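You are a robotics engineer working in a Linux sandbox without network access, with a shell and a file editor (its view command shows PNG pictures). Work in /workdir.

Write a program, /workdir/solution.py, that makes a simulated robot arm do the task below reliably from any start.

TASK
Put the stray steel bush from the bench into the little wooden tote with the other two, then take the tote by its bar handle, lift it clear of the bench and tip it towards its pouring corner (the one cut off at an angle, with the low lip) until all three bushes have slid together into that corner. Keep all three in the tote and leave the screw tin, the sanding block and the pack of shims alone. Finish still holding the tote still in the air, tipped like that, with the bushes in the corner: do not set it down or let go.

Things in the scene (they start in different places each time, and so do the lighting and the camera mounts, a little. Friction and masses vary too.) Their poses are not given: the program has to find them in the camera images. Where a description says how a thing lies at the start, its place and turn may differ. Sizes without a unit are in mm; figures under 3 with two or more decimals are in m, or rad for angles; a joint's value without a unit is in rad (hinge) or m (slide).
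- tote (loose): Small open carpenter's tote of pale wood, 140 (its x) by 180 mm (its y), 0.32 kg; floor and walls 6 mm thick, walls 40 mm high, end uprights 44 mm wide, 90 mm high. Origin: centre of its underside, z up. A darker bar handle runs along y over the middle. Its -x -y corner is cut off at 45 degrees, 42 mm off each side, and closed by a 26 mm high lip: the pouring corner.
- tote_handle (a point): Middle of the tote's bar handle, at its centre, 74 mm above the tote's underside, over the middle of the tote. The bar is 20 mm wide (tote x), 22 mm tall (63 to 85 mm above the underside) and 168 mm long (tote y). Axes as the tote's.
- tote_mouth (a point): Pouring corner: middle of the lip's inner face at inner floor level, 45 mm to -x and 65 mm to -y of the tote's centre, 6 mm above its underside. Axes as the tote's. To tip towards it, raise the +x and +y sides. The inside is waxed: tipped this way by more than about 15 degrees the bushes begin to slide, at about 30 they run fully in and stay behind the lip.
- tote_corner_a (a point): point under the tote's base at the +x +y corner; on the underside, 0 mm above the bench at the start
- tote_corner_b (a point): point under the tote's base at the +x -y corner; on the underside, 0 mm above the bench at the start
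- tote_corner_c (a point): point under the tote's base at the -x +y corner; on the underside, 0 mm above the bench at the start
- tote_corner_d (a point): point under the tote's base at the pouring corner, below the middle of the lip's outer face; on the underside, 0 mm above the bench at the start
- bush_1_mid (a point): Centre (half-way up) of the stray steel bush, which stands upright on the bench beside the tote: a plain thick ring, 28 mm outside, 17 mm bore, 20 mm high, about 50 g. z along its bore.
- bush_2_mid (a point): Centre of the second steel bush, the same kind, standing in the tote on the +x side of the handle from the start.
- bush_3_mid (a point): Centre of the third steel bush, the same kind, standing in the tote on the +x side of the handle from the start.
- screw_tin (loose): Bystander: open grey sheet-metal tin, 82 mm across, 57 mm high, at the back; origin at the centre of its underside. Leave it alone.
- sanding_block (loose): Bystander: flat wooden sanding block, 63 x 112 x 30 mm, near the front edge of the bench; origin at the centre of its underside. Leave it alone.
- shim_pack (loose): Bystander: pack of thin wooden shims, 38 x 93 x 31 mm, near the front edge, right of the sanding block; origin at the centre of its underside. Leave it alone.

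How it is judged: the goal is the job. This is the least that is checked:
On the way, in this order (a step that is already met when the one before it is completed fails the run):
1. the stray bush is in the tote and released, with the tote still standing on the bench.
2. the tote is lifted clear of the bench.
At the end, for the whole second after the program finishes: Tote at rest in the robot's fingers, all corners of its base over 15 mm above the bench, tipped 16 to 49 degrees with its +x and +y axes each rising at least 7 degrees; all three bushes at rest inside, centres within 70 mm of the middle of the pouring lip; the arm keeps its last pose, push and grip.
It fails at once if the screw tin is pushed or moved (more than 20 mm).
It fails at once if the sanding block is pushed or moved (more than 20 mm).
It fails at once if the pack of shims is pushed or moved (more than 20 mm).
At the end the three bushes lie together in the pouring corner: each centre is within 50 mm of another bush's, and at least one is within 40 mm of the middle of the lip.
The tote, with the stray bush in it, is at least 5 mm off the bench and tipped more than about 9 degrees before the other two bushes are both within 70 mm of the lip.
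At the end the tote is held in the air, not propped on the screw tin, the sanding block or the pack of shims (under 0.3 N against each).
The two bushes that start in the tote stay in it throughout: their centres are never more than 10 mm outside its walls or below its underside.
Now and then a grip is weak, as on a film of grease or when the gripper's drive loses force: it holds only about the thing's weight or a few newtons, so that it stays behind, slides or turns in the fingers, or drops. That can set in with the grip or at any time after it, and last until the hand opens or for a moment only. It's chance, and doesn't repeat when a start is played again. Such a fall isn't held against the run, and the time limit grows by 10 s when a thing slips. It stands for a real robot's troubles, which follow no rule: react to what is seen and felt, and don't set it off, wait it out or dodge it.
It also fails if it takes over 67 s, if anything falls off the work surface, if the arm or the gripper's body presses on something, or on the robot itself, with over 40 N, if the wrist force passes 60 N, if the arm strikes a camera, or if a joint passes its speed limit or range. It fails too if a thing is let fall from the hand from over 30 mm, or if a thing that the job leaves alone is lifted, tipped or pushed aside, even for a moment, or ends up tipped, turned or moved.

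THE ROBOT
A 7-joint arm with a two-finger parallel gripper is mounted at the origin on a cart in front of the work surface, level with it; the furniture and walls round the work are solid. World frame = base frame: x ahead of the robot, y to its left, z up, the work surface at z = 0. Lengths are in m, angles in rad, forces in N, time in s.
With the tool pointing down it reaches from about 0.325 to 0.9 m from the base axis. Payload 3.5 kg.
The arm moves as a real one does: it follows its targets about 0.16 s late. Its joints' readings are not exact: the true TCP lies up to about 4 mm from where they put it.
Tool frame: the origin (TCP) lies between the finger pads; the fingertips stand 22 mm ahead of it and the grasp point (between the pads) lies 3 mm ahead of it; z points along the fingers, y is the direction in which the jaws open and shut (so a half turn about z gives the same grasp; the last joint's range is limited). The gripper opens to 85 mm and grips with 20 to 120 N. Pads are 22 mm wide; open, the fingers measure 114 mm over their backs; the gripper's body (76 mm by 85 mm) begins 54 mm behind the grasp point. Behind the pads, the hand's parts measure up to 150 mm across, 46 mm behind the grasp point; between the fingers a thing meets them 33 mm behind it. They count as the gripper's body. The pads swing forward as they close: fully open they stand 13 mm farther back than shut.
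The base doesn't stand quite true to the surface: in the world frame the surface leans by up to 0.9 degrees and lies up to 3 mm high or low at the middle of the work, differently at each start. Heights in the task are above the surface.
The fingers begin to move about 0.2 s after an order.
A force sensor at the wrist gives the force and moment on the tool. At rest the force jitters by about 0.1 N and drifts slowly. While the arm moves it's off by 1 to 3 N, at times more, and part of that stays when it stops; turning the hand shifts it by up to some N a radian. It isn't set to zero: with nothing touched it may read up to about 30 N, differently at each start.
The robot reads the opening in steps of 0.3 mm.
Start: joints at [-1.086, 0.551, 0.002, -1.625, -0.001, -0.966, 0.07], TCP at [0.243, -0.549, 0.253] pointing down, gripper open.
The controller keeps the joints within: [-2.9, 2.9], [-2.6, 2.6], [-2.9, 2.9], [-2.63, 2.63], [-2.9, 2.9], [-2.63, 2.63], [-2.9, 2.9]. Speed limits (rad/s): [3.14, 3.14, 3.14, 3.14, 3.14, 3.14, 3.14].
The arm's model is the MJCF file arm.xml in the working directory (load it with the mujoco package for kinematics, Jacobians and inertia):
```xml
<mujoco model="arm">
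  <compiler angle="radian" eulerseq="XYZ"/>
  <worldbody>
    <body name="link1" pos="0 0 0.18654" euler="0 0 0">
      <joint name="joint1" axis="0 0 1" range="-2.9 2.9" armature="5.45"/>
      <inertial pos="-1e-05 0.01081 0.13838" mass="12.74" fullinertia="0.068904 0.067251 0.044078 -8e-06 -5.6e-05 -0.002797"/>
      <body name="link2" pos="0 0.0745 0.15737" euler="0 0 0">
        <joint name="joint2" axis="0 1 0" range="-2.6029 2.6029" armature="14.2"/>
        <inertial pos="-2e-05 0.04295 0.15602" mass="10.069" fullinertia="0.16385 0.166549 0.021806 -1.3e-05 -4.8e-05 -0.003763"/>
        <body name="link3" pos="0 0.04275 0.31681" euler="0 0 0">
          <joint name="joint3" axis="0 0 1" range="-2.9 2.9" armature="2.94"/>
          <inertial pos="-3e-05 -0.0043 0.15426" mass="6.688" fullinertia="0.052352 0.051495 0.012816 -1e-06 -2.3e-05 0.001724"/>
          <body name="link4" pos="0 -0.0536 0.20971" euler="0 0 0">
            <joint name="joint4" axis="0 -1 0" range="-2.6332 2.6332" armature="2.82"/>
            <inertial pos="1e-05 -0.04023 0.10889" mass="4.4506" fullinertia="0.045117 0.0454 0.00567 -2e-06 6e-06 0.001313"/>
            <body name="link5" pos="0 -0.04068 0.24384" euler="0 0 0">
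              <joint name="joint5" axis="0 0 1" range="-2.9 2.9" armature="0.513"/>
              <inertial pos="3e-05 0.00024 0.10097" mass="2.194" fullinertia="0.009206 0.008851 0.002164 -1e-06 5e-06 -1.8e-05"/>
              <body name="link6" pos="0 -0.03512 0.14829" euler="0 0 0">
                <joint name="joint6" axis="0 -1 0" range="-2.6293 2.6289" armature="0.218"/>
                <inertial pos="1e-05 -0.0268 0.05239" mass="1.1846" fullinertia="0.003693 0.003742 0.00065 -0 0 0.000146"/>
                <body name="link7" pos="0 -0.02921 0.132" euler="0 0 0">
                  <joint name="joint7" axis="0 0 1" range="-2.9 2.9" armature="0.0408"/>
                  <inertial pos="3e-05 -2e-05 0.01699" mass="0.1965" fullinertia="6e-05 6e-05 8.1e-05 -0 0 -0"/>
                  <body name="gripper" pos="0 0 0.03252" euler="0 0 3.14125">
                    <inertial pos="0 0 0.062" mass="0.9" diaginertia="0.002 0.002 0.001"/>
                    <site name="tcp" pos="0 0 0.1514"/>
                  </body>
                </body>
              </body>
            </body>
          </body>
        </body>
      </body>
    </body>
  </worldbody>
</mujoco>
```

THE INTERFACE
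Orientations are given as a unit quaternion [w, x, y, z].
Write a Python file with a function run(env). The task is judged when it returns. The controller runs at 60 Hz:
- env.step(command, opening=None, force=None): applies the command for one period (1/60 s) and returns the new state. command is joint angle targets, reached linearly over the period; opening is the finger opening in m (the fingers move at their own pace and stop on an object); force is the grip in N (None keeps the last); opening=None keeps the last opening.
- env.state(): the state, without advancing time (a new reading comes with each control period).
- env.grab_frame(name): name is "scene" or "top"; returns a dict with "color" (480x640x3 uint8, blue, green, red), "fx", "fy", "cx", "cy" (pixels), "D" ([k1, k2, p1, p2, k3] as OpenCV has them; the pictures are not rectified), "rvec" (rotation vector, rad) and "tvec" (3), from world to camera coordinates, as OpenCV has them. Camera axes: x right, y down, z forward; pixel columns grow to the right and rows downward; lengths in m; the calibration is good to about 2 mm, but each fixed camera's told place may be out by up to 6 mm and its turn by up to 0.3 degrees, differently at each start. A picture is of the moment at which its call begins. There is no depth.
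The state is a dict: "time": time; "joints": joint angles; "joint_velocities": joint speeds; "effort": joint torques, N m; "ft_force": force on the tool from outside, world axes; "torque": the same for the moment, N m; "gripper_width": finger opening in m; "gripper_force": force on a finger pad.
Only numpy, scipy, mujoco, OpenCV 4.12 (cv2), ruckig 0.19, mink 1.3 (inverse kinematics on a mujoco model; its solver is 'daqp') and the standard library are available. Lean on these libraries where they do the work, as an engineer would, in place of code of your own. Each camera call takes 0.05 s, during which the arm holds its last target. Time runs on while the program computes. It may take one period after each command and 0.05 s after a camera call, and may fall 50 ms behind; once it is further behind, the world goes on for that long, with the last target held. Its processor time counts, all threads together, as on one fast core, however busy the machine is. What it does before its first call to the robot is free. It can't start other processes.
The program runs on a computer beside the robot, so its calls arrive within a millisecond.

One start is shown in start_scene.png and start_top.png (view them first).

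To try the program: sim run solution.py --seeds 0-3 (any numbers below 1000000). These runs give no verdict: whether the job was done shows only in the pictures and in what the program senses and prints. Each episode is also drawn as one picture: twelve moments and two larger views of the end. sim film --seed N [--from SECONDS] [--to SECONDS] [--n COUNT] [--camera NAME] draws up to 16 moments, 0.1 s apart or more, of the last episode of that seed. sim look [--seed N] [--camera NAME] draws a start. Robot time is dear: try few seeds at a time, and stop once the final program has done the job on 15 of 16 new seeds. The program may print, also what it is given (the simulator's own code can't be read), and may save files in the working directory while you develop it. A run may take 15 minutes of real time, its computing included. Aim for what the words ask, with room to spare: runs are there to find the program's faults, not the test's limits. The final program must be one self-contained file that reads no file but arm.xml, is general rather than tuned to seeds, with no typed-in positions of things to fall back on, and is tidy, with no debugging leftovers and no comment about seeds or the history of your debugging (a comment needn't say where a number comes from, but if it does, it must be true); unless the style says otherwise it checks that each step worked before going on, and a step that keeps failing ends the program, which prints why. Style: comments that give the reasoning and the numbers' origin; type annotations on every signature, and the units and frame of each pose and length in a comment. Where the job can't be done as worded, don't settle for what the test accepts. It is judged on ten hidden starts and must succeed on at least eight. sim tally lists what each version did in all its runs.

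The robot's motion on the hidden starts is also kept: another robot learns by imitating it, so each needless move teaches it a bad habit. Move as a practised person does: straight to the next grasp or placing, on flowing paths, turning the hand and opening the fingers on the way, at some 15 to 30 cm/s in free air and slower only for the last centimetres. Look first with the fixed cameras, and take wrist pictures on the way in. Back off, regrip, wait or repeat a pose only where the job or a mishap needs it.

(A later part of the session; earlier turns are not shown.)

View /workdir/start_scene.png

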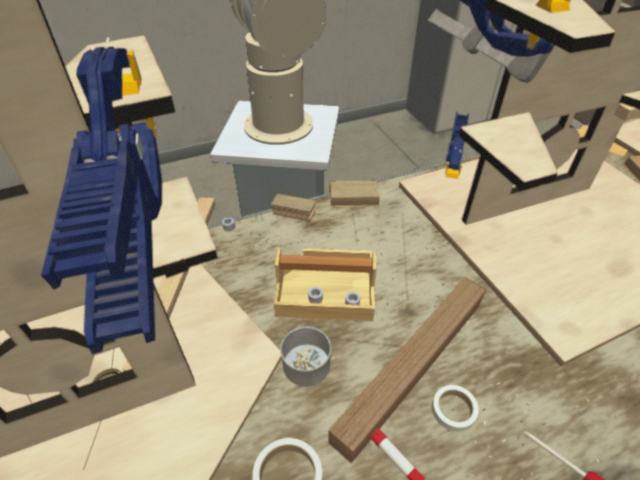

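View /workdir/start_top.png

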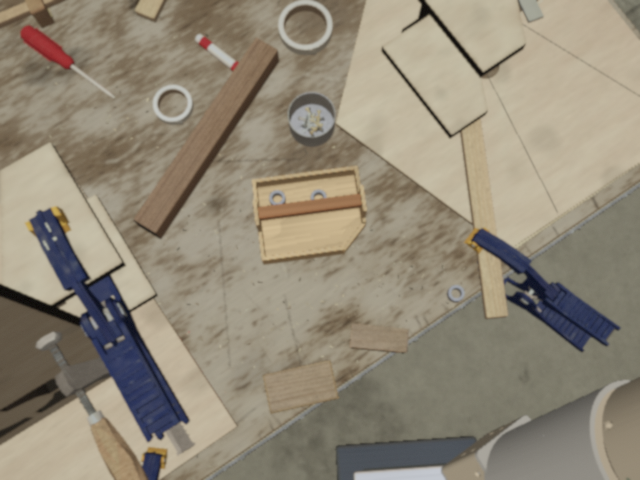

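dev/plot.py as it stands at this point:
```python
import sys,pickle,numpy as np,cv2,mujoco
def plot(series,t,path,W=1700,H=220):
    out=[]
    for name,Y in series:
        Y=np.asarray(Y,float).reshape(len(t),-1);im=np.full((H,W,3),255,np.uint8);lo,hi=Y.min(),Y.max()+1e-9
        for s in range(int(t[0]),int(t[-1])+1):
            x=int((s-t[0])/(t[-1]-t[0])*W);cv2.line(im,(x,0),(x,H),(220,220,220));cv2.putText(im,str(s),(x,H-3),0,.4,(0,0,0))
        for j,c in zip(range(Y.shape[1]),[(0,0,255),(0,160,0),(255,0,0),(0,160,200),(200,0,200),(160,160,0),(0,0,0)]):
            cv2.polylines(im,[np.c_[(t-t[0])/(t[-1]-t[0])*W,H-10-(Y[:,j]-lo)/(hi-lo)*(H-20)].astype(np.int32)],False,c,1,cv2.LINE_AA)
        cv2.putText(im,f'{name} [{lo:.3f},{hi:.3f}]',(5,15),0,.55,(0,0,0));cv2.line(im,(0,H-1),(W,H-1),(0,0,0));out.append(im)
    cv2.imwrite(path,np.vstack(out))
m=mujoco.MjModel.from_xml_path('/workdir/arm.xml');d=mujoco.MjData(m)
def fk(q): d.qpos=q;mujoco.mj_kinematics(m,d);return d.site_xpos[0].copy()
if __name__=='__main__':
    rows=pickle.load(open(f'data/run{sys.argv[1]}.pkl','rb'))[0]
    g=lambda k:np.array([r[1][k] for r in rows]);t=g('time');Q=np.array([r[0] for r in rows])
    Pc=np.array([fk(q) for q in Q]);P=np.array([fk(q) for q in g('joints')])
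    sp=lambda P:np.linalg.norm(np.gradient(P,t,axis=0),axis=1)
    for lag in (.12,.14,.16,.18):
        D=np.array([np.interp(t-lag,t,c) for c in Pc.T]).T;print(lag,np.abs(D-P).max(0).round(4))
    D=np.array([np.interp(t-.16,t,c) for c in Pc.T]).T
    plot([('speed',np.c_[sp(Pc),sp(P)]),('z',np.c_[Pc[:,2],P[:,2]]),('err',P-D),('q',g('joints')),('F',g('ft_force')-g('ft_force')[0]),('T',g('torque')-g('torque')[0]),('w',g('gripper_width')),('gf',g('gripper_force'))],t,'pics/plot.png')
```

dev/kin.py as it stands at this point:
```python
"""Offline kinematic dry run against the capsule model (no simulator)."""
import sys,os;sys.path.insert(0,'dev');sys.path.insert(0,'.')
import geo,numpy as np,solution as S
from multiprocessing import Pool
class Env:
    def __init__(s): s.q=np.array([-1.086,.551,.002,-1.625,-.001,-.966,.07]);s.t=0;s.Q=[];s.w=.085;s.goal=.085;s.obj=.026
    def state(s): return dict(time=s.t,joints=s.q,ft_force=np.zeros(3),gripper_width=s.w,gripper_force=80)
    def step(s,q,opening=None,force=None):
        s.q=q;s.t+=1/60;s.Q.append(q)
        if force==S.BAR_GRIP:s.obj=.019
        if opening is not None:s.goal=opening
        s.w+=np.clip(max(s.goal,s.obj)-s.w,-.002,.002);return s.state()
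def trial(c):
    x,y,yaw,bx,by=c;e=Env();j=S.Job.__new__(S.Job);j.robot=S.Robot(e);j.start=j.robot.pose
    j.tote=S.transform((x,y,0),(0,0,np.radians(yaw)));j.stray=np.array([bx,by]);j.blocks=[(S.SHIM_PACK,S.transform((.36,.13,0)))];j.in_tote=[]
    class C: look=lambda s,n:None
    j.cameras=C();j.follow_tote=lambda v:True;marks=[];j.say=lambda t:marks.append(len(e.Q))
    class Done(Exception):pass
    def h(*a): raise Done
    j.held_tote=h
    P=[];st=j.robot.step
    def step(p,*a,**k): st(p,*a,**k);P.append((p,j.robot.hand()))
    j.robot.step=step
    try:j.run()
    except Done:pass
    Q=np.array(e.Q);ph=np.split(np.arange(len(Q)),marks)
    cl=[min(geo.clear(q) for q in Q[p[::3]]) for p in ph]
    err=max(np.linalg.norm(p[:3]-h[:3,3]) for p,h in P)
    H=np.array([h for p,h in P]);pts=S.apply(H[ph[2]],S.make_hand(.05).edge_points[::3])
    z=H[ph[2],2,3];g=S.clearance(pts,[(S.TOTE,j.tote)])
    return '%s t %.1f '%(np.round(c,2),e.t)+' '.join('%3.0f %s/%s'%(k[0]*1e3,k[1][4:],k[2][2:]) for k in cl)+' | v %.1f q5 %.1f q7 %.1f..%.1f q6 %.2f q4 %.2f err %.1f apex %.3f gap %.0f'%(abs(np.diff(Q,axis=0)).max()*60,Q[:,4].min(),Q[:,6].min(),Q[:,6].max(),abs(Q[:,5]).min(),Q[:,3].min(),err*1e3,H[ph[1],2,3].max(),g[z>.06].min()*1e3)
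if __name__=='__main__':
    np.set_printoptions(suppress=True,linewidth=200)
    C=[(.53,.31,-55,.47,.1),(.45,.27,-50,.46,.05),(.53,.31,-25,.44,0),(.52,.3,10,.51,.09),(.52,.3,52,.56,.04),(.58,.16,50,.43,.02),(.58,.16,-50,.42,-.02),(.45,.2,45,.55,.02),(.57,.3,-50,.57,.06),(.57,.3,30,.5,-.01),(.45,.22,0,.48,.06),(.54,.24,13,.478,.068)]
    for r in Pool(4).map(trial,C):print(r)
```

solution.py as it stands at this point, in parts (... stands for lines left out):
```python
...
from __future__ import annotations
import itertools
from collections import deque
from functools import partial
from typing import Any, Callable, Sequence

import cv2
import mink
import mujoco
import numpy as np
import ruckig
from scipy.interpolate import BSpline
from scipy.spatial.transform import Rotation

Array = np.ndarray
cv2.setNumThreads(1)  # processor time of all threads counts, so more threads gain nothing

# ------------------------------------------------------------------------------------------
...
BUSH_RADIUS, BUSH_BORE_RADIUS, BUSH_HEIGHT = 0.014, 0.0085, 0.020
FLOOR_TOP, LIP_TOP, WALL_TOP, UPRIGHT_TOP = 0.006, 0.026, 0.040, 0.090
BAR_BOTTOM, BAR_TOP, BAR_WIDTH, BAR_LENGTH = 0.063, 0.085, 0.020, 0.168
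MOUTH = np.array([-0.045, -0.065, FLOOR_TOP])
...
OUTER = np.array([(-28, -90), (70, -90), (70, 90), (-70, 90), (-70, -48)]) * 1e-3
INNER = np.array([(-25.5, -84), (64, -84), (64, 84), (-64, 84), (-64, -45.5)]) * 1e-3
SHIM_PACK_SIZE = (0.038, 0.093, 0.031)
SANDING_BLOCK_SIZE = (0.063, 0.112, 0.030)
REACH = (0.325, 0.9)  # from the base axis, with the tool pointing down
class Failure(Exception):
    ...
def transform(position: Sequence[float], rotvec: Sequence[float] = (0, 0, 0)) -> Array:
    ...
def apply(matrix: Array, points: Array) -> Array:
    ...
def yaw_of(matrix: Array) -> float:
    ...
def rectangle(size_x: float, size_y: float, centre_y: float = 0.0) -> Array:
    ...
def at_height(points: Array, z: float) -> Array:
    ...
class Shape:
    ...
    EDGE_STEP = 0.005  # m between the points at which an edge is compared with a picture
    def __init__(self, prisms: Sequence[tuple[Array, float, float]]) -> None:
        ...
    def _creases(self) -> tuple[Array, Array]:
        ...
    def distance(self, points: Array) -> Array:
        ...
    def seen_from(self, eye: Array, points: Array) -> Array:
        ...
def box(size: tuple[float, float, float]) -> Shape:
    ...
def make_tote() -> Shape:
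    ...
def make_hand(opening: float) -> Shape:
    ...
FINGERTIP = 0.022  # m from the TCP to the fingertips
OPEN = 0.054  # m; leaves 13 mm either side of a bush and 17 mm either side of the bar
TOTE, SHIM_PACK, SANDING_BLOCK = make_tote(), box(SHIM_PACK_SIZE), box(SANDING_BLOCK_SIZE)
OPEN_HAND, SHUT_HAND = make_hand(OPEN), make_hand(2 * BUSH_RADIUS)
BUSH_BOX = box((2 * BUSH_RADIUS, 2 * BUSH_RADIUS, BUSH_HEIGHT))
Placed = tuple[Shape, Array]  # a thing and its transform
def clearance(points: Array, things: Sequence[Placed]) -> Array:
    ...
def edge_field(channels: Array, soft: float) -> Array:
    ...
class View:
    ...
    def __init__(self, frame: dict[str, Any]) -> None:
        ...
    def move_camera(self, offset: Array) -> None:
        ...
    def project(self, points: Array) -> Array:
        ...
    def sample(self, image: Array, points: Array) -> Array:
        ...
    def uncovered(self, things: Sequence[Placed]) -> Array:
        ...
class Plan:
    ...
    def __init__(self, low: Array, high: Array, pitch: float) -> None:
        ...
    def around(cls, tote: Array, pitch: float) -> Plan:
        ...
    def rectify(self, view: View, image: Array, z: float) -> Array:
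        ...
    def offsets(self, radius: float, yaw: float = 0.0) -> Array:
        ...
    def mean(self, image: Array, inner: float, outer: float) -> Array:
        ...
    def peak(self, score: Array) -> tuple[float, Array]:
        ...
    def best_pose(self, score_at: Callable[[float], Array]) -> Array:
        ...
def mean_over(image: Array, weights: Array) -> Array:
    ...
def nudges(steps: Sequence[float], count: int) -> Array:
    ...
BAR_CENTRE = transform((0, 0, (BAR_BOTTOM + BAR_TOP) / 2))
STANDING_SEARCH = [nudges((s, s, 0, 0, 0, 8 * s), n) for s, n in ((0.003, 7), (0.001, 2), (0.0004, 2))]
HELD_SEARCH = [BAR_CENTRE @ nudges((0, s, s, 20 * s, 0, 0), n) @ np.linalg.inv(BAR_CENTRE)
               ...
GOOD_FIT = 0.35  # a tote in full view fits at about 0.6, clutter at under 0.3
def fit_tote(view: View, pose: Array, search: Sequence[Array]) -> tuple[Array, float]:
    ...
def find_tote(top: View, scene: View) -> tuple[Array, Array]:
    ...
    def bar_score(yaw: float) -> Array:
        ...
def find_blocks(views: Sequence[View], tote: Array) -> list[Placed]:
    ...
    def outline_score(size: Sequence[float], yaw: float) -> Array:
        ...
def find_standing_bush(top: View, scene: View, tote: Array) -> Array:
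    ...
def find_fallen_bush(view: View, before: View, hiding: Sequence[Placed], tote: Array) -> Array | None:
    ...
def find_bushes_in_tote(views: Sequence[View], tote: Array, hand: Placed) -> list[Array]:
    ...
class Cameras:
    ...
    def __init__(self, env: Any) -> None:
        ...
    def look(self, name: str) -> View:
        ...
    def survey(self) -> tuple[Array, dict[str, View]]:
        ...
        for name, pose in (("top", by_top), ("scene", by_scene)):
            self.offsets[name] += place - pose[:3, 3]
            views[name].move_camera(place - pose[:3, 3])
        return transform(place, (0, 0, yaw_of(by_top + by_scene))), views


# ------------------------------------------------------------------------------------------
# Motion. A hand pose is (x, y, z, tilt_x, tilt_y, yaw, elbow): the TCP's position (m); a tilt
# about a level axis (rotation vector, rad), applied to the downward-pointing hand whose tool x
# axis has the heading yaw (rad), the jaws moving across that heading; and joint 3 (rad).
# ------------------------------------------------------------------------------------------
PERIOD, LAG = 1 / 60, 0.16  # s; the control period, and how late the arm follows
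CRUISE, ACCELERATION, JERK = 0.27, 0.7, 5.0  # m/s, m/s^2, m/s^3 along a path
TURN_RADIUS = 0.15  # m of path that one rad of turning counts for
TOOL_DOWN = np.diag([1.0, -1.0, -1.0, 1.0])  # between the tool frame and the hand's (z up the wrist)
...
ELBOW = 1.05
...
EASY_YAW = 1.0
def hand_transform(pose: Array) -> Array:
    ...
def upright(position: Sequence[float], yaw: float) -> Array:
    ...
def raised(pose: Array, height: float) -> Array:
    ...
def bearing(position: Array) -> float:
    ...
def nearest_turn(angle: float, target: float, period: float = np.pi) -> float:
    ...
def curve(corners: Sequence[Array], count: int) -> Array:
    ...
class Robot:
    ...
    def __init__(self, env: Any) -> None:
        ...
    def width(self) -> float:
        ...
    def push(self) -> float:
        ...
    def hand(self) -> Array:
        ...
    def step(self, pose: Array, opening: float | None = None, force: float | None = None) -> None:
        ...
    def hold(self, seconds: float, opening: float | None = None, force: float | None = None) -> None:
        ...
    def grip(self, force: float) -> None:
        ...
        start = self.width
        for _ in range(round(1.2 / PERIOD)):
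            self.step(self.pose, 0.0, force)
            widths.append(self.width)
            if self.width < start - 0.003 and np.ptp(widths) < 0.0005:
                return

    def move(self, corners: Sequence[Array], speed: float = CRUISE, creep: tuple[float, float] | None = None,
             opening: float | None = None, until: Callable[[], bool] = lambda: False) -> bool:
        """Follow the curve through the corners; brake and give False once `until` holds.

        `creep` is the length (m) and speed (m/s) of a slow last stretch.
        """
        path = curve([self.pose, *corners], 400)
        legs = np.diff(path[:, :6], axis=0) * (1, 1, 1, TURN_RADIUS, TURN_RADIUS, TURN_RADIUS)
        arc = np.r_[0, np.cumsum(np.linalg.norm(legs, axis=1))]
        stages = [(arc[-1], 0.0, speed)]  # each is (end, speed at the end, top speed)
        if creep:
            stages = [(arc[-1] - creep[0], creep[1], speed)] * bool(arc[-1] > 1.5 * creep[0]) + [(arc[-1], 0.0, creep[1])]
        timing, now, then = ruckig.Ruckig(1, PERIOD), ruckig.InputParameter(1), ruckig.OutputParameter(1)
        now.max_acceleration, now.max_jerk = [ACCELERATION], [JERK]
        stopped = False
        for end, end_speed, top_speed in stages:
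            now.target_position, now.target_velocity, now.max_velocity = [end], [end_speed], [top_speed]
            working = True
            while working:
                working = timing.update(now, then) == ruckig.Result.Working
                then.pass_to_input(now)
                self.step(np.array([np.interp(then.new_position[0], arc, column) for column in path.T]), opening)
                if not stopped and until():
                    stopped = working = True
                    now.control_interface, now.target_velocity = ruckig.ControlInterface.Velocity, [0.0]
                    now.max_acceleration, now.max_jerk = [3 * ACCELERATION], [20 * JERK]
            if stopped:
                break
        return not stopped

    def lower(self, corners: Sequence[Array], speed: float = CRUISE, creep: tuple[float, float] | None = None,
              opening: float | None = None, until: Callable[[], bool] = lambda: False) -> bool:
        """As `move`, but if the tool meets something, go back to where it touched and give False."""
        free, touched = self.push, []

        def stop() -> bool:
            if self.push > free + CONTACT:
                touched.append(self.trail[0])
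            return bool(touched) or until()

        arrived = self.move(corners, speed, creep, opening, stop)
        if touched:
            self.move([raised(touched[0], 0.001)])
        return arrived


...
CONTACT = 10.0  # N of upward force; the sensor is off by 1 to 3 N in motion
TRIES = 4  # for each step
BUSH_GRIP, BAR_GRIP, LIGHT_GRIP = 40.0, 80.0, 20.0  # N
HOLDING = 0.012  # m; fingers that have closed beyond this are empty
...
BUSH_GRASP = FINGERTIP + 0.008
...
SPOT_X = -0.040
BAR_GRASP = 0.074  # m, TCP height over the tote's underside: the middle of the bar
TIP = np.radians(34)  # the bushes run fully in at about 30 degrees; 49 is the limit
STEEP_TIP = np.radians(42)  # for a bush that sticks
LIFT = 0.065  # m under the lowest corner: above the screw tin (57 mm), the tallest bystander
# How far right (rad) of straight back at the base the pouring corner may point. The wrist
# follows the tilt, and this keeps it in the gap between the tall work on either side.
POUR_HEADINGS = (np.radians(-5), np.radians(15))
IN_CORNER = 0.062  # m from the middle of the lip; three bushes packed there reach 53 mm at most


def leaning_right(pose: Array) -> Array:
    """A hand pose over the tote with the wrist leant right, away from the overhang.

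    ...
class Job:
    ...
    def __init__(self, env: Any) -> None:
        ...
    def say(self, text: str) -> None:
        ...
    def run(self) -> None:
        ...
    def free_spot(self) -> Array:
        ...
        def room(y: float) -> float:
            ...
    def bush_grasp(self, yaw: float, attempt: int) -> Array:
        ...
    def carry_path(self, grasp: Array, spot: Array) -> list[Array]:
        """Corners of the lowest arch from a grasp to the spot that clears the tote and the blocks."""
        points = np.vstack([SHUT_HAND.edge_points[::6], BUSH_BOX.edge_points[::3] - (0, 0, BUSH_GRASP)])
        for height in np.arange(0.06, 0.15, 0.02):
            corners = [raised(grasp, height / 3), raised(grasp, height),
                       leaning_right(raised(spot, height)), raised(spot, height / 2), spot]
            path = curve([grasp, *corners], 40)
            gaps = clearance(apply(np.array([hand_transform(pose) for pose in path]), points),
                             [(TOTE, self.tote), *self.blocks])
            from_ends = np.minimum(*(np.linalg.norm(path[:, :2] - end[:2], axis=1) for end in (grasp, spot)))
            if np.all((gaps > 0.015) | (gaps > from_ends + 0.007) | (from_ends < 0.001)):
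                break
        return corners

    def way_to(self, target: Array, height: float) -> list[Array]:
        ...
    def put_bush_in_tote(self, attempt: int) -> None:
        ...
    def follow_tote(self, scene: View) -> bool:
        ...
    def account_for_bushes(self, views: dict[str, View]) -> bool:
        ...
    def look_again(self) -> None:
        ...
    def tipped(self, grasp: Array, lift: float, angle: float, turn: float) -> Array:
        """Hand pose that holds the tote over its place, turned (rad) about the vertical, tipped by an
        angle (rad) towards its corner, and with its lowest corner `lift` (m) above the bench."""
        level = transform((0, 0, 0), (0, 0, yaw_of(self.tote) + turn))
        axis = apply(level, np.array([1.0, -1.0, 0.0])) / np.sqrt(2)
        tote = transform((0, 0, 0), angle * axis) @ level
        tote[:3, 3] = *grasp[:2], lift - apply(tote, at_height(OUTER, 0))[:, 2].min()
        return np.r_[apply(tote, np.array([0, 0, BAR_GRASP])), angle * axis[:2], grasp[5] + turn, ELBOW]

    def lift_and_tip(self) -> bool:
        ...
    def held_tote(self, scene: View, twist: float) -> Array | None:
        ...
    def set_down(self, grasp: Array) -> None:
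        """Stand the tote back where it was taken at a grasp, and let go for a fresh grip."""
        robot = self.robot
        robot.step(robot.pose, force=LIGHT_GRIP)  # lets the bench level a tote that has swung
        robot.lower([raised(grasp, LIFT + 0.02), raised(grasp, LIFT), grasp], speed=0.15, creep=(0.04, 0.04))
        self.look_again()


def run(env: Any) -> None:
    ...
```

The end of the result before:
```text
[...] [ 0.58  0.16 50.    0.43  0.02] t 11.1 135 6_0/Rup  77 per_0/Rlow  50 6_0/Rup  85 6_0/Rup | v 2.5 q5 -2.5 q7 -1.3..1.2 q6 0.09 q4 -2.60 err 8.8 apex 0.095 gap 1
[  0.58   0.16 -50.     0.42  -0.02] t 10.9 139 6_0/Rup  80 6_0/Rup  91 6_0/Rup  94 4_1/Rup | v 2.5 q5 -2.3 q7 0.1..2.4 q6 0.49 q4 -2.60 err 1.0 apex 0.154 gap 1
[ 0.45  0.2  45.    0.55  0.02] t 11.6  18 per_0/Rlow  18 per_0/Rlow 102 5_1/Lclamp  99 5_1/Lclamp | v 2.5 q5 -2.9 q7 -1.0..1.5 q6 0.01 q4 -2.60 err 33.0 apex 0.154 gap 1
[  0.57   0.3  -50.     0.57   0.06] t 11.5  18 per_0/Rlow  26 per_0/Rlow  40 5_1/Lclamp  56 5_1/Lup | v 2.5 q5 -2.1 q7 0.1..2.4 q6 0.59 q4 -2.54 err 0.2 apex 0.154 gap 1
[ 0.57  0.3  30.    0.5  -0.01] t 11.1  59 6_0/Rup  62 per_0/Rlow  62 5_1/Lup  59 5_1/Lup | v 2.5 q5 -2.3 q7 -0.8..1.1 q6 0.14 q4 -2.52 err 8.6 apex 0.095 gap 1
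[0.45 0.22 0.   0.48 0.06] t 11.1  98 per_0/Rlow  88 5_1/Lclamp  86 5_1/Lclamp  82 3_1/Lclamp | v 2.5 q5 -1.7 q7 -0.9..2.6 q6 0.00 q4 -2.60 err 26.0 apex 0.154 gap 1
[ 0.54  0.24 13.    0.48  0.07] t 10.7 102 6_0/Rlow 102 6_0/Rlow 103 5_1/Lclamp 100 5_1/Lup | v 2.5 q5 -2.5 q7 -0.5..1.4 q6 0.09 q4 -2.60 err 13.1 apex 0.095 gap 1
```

```bash
cd /workdir; sed -i 's/^    Q=np.array(e.Q);ph/    trial.e=e;trial.P=P\n&/' dev/kin.py; cat > dev/t5.py <<'E'
import sys;sys.path.insert(0,'dev')
from kin import *
from plot import plot
ser=[]
for c in eval(sys.argv[1]):
    print(trial(c));Q=np.array(trial.e.Q);n=760;pad=lambda A:np.r_[A,np.repeat(A[-1:],n-len(A),0)]
    ser+=[('q',pad(Q)),('err,speed/10,clear/10',pad(np.c_[[np.linalg.norm(p[:3]-h[:3,3]) for p,h in trial.P],np.linalg.norm(np.gradient(np.array([h[:3,3] for p,h in trial.P]),axis=0),axis=1)*6,[geo.clear(q)[0]/10 for q in Q]]))]
plot(ser,np.arange(n)/60,'pics/plot.png')
E
python dev/t5.py "[(.54,.24,13,.478,.068),(.45,.27,-50,.46,.05),(.45,.22,0,.48,.06)]"
```

View /workdir/pics/plot.png

```text
[ 0.54  0.24 13.    0.48  0.07] t 10.7 102 6_0/Rlow 102 6_0/Rlow 103 5_1/Lclamp 100 5_1/Lup | v 2.5 q5 -2.5 q7 -0.5..1.4 q6 0.09 q4 -2.60 err 13.1 apex 0.095 gap 1
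[  0.45   0.27 -50.     0.46   0.05] t 12.0 113 per_0/Rlow  30 5_1/Lclamp  30 5_1/Lclamp  43 5_1/Lclamp | v 2.5 q5 -2.9 q7 -1.2..2.0 q6 0.37 q4 -2.60 err 14.2 apex 0.154 gap 1
[0.45 0.22 0.   0.48 0.06] t 11.1  98 per_0/Rlow  88 5_1/Lclamp  86 5_1/Lclamp  82 3_1/Lclamp | v 2.5 q5 -1.7 q7 -0.9..2.6 q6 0.00 q4 -2.60 err 26.0 apex 0.154 gap 1
```

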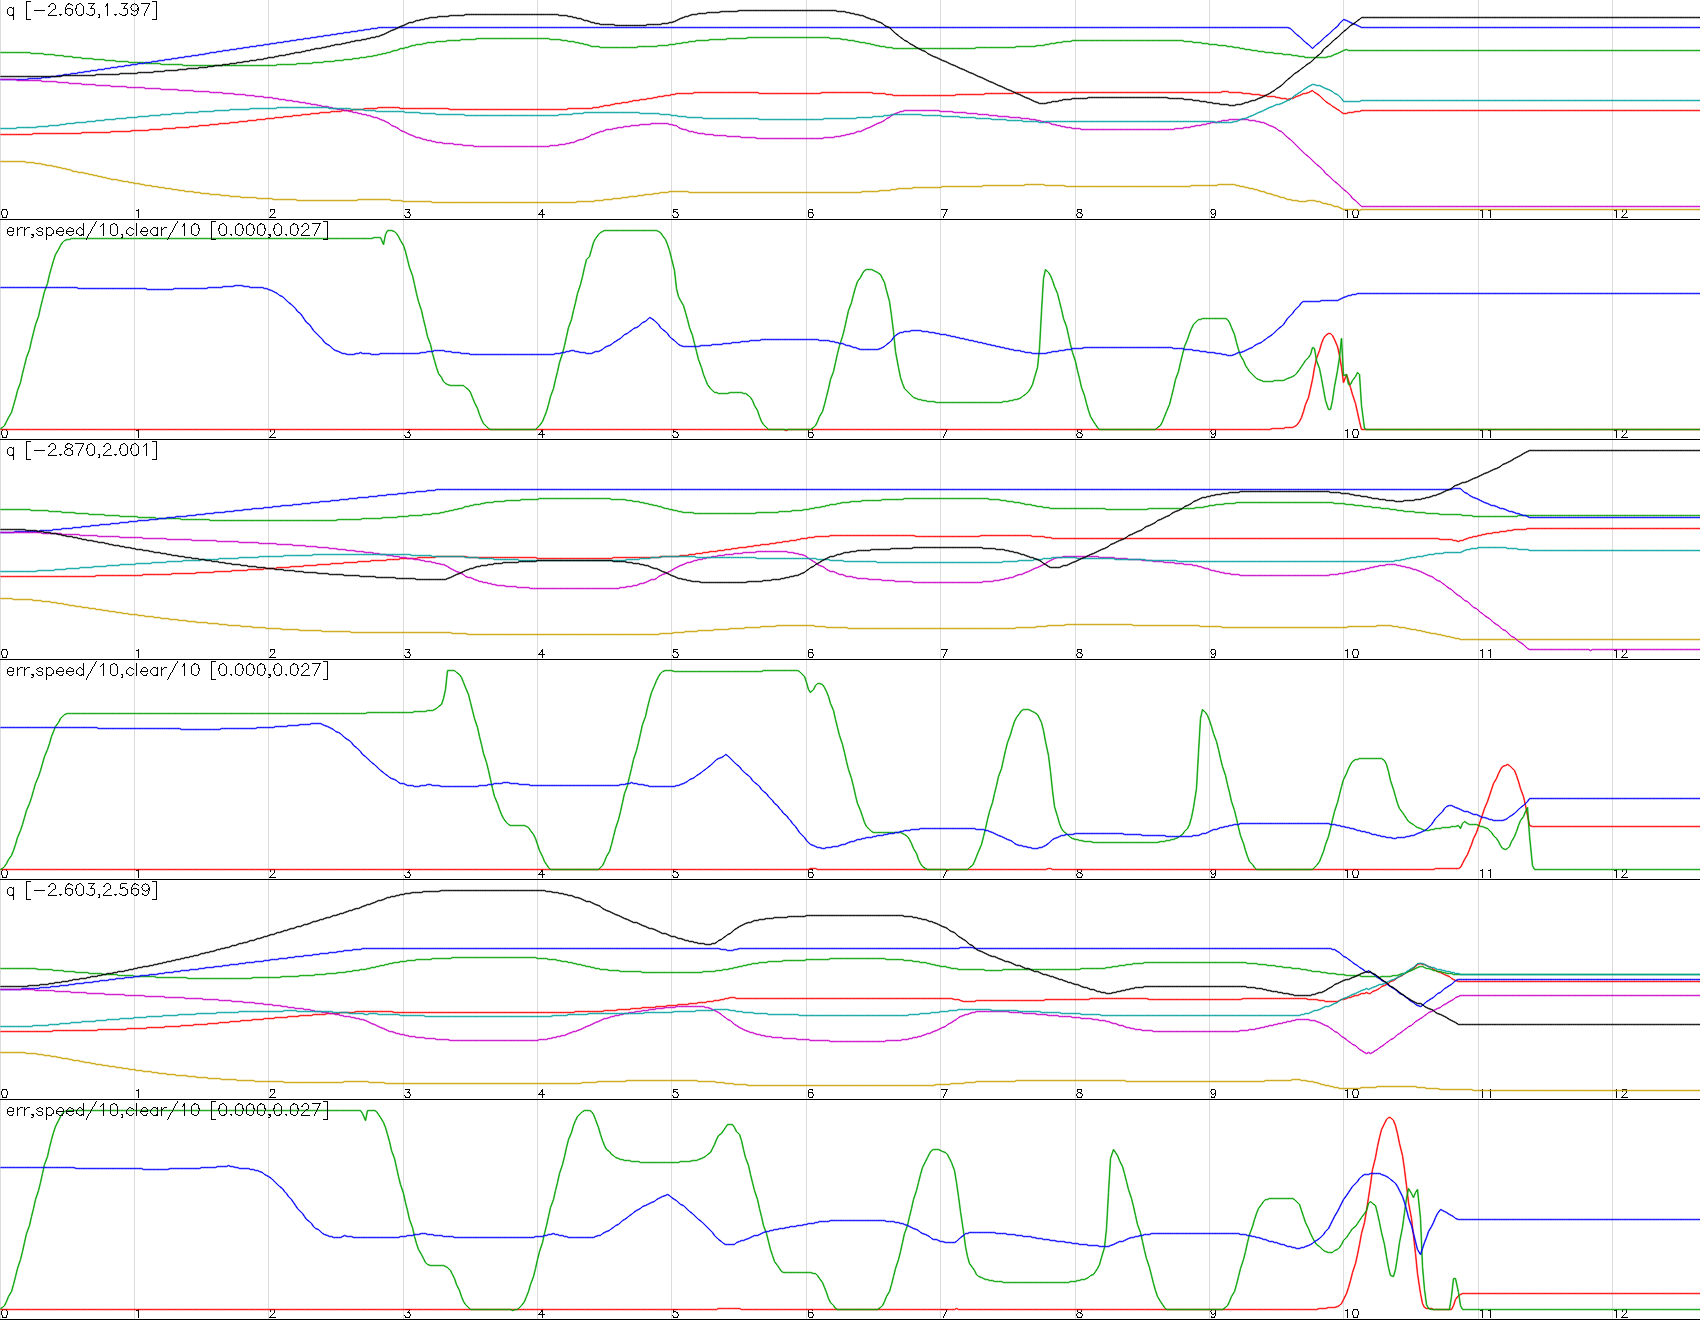

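```bash
cd /workdir; python - <<'E'
s=open('solution.py').read()
a=s.index('# Motion. A hand pose');b=s.index('    def lower(')
s=s[:a]+'''# Motion. A hand pose is (x, y, z, tilt_x, tilt_y, yaw, joint_3, joint_5): the TCP's position
# (m); a tilt about a level axis (rotation vector, rad), applied to the downward-pointing hand
# whose tool x axis has the heading yaw (rad), the jaws moving across that heading; and the
# angles (rad) towards which the arm's spare freedom is used.
# ------------------------------------------------------------------------------------------
PERIOD, LAG = 1 / 60, 0.16  # s; the control period, and how late the arm follows
CRUISE, BEND_ACCELERATION = 0.27, 0.9  # m/s, m/s^2
JOINT_SPEED = 1.7  # rad/s, a little over half the limit
RAMP = 0.35  # s to get up to speed
PATH_WEIGHTS = np.array([1, 1, 1, 0.2, 0.2, 0.1])  # m of path per m of travel and per rad of turning
TOOL_DOWN = np.diag([1.0, -1.0, -1.0, 1.0])  # between the tool frame and the hand's (z up the wrist)
# The elbow and the wrist's motor stick out to the arm's left, where tall work overhangs the bench.
# In the working posture the elbow is swung out to the right and the motor trails behind.
WORKING_POSTURE = (1.1, -1.1)
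# For pouring, the elbow swings with the tilt, so that joint 5 needn't whip round as the wrist
# straightens.
POURING_POSTURE = (0.6, 0.0)
# In the working posture joint 7 is in mid-range when the yaw is this far (rad) left of the bearing.
EASY_YAW = 1.0


def hand_transform(pose: Array) -> Array:
    """Transform of the hand (origin at the TCP, z up the wrist) at a hand pose."""
    return transform(pose[:3], (pose[3], pose[4], 0)) @ transform((0, 0, 0), (0, 0, pose[5]))


def upright(position: Sequence[float], yaw: float) -> Array:
    """The hand pose that points straight down at a TCP position (m) and yaw (rad)."""
    return np.array([*position, 0, 0, yaw, *WORKING_POSTURE])


def raised(pose: Array, height: float) -> Array:
    """A hand pose moved up by a height (m)."""
    return np.r_[pose[:2], pose[2] + height, pose[3:]]


def bearing(position: Array) -> float:
    """Heading (rad) from the base to a position (m)."""
    return float(np.arctan2(position[1], position[0]))


def nearest_turn(angle: float, target: float, period: float = np.pi) -> float:
    """The angle plus whole periods that is nearest the target (all rad)."""
    return angle + period * round((target - angle) / period)


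def curve(corners: Sequence[Array], count: int) -> tuple[Array, float]:
    """Evenly spaced hand poses on a curve that rounds off the corners, and their spacing (m).

    The curve touches the middle of each inner leg.
    """
    degree = min(2, len(corners) - 1)
    knots = np.r_[[0] * degree, np.linspace(0, 1, len(corners) - degree + 1), [1] * degree]
    spline, fine = BSpline(knots, np.array(corners), degree), np.linspace(0, 1, 500)
    arc = np.r_[0, np.cumsum(np.linalg.norm(np.diff(spline(fine)[:, :6], axis=0) * PATH_WEIGHTS, axis=1) + 1e-9)]
    return spline(np.interp(np.linspace(0, arc[-1], count), arc, fine)), arc[-1] / (count - 1)


def schedule(path: Array, joints: Array, spacing: float, speed: float, creep: tuple[float, float]) -> Array:
    """Times (s) at which to pass a path's poses: at `speed` (m/s), but slower in bends, where a joint
    would be fast, and over a last stretch of `creep` (length in m, speed in m/s)."""
    bend = np.linalg.norm(np.diff(path[:, :6] * PATH_WEIGHTS, 2, axis=0), axis=1) / spacing ** 2
    to_go = np.arange(len(path) - 1)[::-1] * spacing
    speeds = np.min([np.full(len(to_go), speed),
                     np.sqrt(BEND_ACCELERATION / (np.r_[bend, 0] + 1e-6)),
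                     JOINT_SPEED * spacing / (np.abs(np.diff(joints, axis=0)).max(1) + 1e-9),
                     np.sqrt(creep[1] ** 2 + BEND_ACCELERATION * np.maximum(to_go - creep[0], 0))], axis=0)
    # Each slow place also slows its neighbours, so that the speed changes gradually.
    speeds = np.sqrt((speeds ** 2 + BEND_ACCELERATION * np.abs(to_go[:, None] - to_go)).min(1))
    return np.r_[0, np.cumsum(spacing / speeds)]


class Robot:
    """Arm and gripper, driven by hand poses."""

    def __init__(self, env: Any) -> None:
        self.env = env
        model = mujoco.MjModel.from_xml_path("arm.xml")
        self.arm = mink.Configuration(model)
        self.tool_task = mink.FrameTask("tcp", "site", position_cost=1.0, orientation_cost=0.3)
        self.posture_task = mink.PostureTask(model, cost=[0, 0, 0.002, 0, 0.002, 0, 0])
        self.limits = [mink.ConfigurationLimit(model, min_distance_from_limits=0.03)]
        self.state = env.state()
        self.joints = np.array(self.state["joints"])  # the last command, as is self.pose
        hand = self.hand()
        self.pose = np.r_[hand[:3, 3], np.cross((0, 0, 1), hand[:3, 2])[:2], yaw_of(hand), self.joints[[2, 4]]]
        self.trail = deque([self.pose], maxlen=round(LAG / PERIOD) + 1)  # the arm is now at the oldest
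        self.forces = deque([self.state["ft_force"]], maxlen=3)

    @property
    def width(self) -> float:
        """Opening of the fingers (m)."""
        return self.state["gripper_width"]

    @property
    def push(self) -> float:
        """Upward force on the tool (N, with the sensor's offset), less single-sample spikes."""
        return float(np.median([force[2] for force in self.forces]))

    def hand(self) -> Array:
        """The hand's transform by the joints' readings."""
        self.arm.update(self.state["joints"])
        return self.arm.get_transform_frame_to_world("tcp", "site").as_matrix() @ TOOL_DOWN

    def solve(self, path: Array) -> Array:
        """Joint angles (rad) along a path of close hand poses that begins at the last command."""
        self.arm.update(self.joints)
        joints = [self.joints]
        for pose in path[1:]:
            self.tool_task.set_target(mink.SE3.from_matrix(hand_transform(pose) @ TOOL_DOWN))
            self.posture_task.set_target(np.array([0, 0, pose[6], 0, pose[7], 0, 0]))
            for _ in range(2):
                self.arm.integrate_inplace(mink.solve_ik(
                    self.arm, [self.tool_task, self.posture_task], 1.0, "daqp", damping=1e-5, limits=self.limits), 1.0)
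            if np.linalg.norm(self.tool_task.compute_error(self.arm)[:3]) > 0.004:
                raise Failure(f"the arm can't reach {pose[:3].round(3)}")
            joints.append(self.arm.q.copy())
        return np.array(joints)

    def step(self, opening: float | None = None, force: float | None = None) -> None:
        """Command the present joint targets, and an opening (m) and a grip (N), for one period."""
        self.state = self.env.step(self.joints, opening=opening, force=force)
        self.trail.append(self.pose)
        self.forces.append(self.state["ft_force"])

    def hold(self, seconds: float, opening: float | None = None) -> None:
        """Keep the pose for a time (s)."""
        for _ in range(round(seconds / PERIOD)):
            self.step(opening)

    def grip(self, force: float) -> None:
        """Close the fingers with a force (N) and wait until they have moved and stopped."""
        widths = deque([self.width], maxlen=5)
        start = self.width
        for _ in range(round(1.2 / PERIOD)):
            self.step(0.0, force)
            widths.append(self.width)
            if self.width < start - 0.003 and np.ptp(widths) < 0.0005:
                return

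    def move(self, corners: Sequence[Array], speed: float = CRUISE, creep: tuple[float, float] = (0.0, CRUISE),
             opening: float | None = None, until: Callable[[], bool] = lambda: False) -> bool:
        """Follow the curve through the corners (see `schedule`); brake and give False once `until` holds."""
        path, spacing = curve([self.pose, *corners], 70)
        joints = self.solve(path)
        times = schedule(path, joints, spacing, speed, creep)
        track = CubicSpline(times, np.hstack([joints, path]))
        # The schedule's clock is itself started and stopped smoothly.
        clock, now, then = ruckig.Ruckig(1, PERIOD), ruckig.InputParameter(1), ruckig.OutputParameter(1)
        now.target_position, now.max_velocity = [times[-1]], [1.0]
        now.max_acceleration, now.max_jerk = [1.5 / RAMP], [4.5 / RAMP ** 2]
        working, stopped = True, False
        while working:
            working = clock.update(now, then) == ruckig.Result.Working
            then.pass_to_input(now)
            self.joints, self.pose = np.split(track(min(then.new_position[0], times[-1])), [7])
            self.step(opening)
            if not stopped and until():
                working = stopped = True
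                now.control_interface = ruckig.ControlInterface.Velocity
                now.max_acceleration, now.max_jerk = [4 / RAMP], [60 / RAMP ** 2]
        return not stopped

'''+s[b:]
s=s.replace("creep: tuple[float, float] | None = None","creep: tuple[float, float] = (0.0, CRUISE)")
s=s.replace("import BSpline","import BSpline, CubicSpline")
s=s.replace("path = curve([grasp, *corners], 40)","path, _ = curve([grasp, *corners], 40)")
s=s.replace("        return np.r_[apply(tote, np.array([0, 0, BAR_GRASP])), angle * axis[:2], grasp[5] + turn, ELBOW]","""        posture = grasp[6:] + (np.array(POURING_POSTURE) - grasp[6:]) * min(angle / TIP, 1)
        return np.r_[apply(tote, np.array([0, 0, BAR_GRASP])), angle * axis[:2], grasp[5] + turn, posture]""")
s=s.replace("robot.step(robot.pose, force=","robot.step(force=")
s=s.replace("(np.radians(-5), np.radians(15))","(np.radians(15), np.radians(35))")
open('solution.py','w').write(s)
k=open('dev/kin.py').read()
k=k.replace("def step(p,*a,**k): st(p,*a,**k);P.append((p,j.robot.hand()))","def step(*a,**k): st(*a,**k);P.append((j.robot.pose,j.robot.hand()))").replace("g[z>.06]","g[(z>.05)&((z>.1)|(np.arange(len(z))<len(z)/2))]").replace("except Done:pass","except Done:pass\n    except S.Failure as f:return str(c)+str(f)")
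open('dev/kin.py','w').write(k)
E
export OMP_NUM_THREADS=1 OPENBLAS_NUM_THREADS=1; python dev/kin.py;  python dev/t5.py "[(.54,.24,13,.478,.068),(.45,.27,-50,.46,.05),(.45,.22,0,.48,.06)]"
```

View /workdir/pics/plot.png

```text
[  0.53   0.31 -55.     0.47   0.1 ] t 13.0 120 6_0/Rup  23 5_1/Lclamp  23 5_1/Lclamp  48 5_1/Lclamp | v 1.7 q5 -1.3 q7 -1.1..0.9 q6 0.00 q4 -2.46 err 0.2 apex 0.154 gap 10
[  0.45   0.27 -50.     0.46   0.05] t 13.2 113 per_0/Rlow  36 5_1/Lclamp  36 5_1/Lclamp  46 5_1/Lclamp | v 1.8 q5 -1.4 q7 -1.1..1.0 q6 0.00 q4 -2.57 err 1.3 apex 0.154 gap 10
[  0.53   0.31 -25.     0.44   0.  ] t 12.4 122 6_0/Rup  33 5_1/Lclamp  32 5_1/Lclamp  48 5_1/Lclamp | v 1.7 q5 -1.4 q7 -1.1..2.1 q6 0.00 q4 -2.57 err 0.1 apex 0.154 gap 10
[ 0.52  0.3  10.    0.51  0.09] t 12.0  82 per_0/Rlow  57 5_1/Lclamp  54 5_1/Lclamp  52 5_1/Lclamp | v 1.7 q5 -1.3 q7 -1.2..1.5 q6 0.00 q4 -2.40 err 0.1 apex 0.154 gap 10
[ 0.52  0.3  52.    0.56  0.04] t 11.8  18 per_0/Rlow  20 per_0/Rlow  54 5_1/Lclamp  52 5_1/Lclamp | v 1.7 q5 -1.2 q7 -1.4..0.8 q6 0.00 q4 -2.38 err 0.1 apex 0.095 gap 11
[ 0.58  0.16 50.    0.43  0.02] t 11.4 136 6_0/Rup  77 per_0/Rlow  47 6_0/Rup  69 6_0/Rup | v 1.7 q5 -1.5 q7 -1.5..1.0 q6 0.00 q4 -2.60 err 0.2 apex 0.095 gap 11
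[  0.58   0.16 -50.     0.42  -0.02] t 12.1 140 6_0/Rup  75 6_0/Rup  87 4_1/Rup  87 4_1/Rup | v 1.8 q5 -1.5 q7 -1.1..2.4 q6 0.00 q4 -2.60 err 0.1 apex 0.154 gap 10
[ 0.45  0.2  45.    0.55  0.02] t 12.3  18 per_0/Rlow  18 per_0/Rlow 109 5_1/Lclamp 106 5_1/Lclamp | v 2.0 q5 -1.4 q7 -2.0..1.1 q6 0.00 q4 -2.60 err 0.1 apex 0.154 gap 11
[  0.57   0.3  -50.     0.57   0.06] t 12.7  18 per_0/Rlow  26 per_0/Rlow  44 5_1/Lclamp  64 5_1/Lup | v 1.7 q5 -1.2 q7 -1.1..2.4 q6 0.00 q4 -2.26 err 0.1 apex 0.154 gap 10
[ 0.57  0.3  30.    0.5  -0.01] t 11.7  61 6_0/Rup  62 per_0/Rlow  69 5_1/Lup  65 5_1/Lup | v 1.7 q5 -1.3 q7 -1.5..1.0 q6 0.07 q4 -2.40 err 0.1 apex 0.095 gap 11
[0.45 0.22 0.   0.48 0.06] t 12.3  98 per_0/Rlow  96 5_1/Lclamp  93 5_1/Lclamp  91 5_1/Lclamp | v 2.1 q5 -1.3 q7 -1.1..2.6 q6 0.00 q4 -2.60 err 0.2 apex 0.154 gap 10
[ 0.54  0.24 13.    0.48  0.07] t 11.4 102 6_0/Rlow 102 6_0/Rlow 109 5_1/Lclamp 108 5_1/Lclamp | v 1.7 q5 -1.3 q7 -1.4..1.4 q6 0.00 q4 -2.45 err 0.1 apex 0.095 gap 10
[ 0.54  0.24 13.    0.48  0.07] t 11.4 102 6_0/Rlow 102 6_0/Rlow 109 5_1/Lclamp 108 5_1/Lclamp | v 1.7 q5 -1.3 q7 -1.4..1.4 q6 0.00 q4 -2.45 err 0.1 apex 0.095 gap 10
[  0.45   0.27 -50.     0.46   0.05] t 13.2 113 per_0/Rlow  36 5_1/Lclamp  36 5_1/Lclamp  46 5_1/Lclamp | v 1.8 q5 -1.4 q7 -1.1..1.0 q6 0.00 q4 -2.57 err 1.3 apex 0.154 gap 10
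Traceback (most recent call last):
  File "/workdir/dev/t5.py", line 7, in <module>
    ser+=[('q',pad(Q)),('err,speed/10,clear/10',pad(np.c_[[np.linalg.norm(p[:3]-h[:3,3]) for p,h in trial.P],np.linalg.norm(np.gradient(np.array([h[:3,3] for p,h in trial.P]),axis=0),axis=1)*6,[geo.clear(q)[0]/10 for q in Q]]))]
               ~~~^^^
  File "/workdir/dev/t5.py", line 6, in <lambda>
    print(trial(c));Q=np.array(trial.e.Q);n=760;pad=lambda A:np.r_[A,np.repeat(A[-1:],n-len(A),0)]
                                                                     ~~~~~~~~~^^^^^^^^^^^^^^^^^^^
ValueError: negative dimensions are not allowed
```

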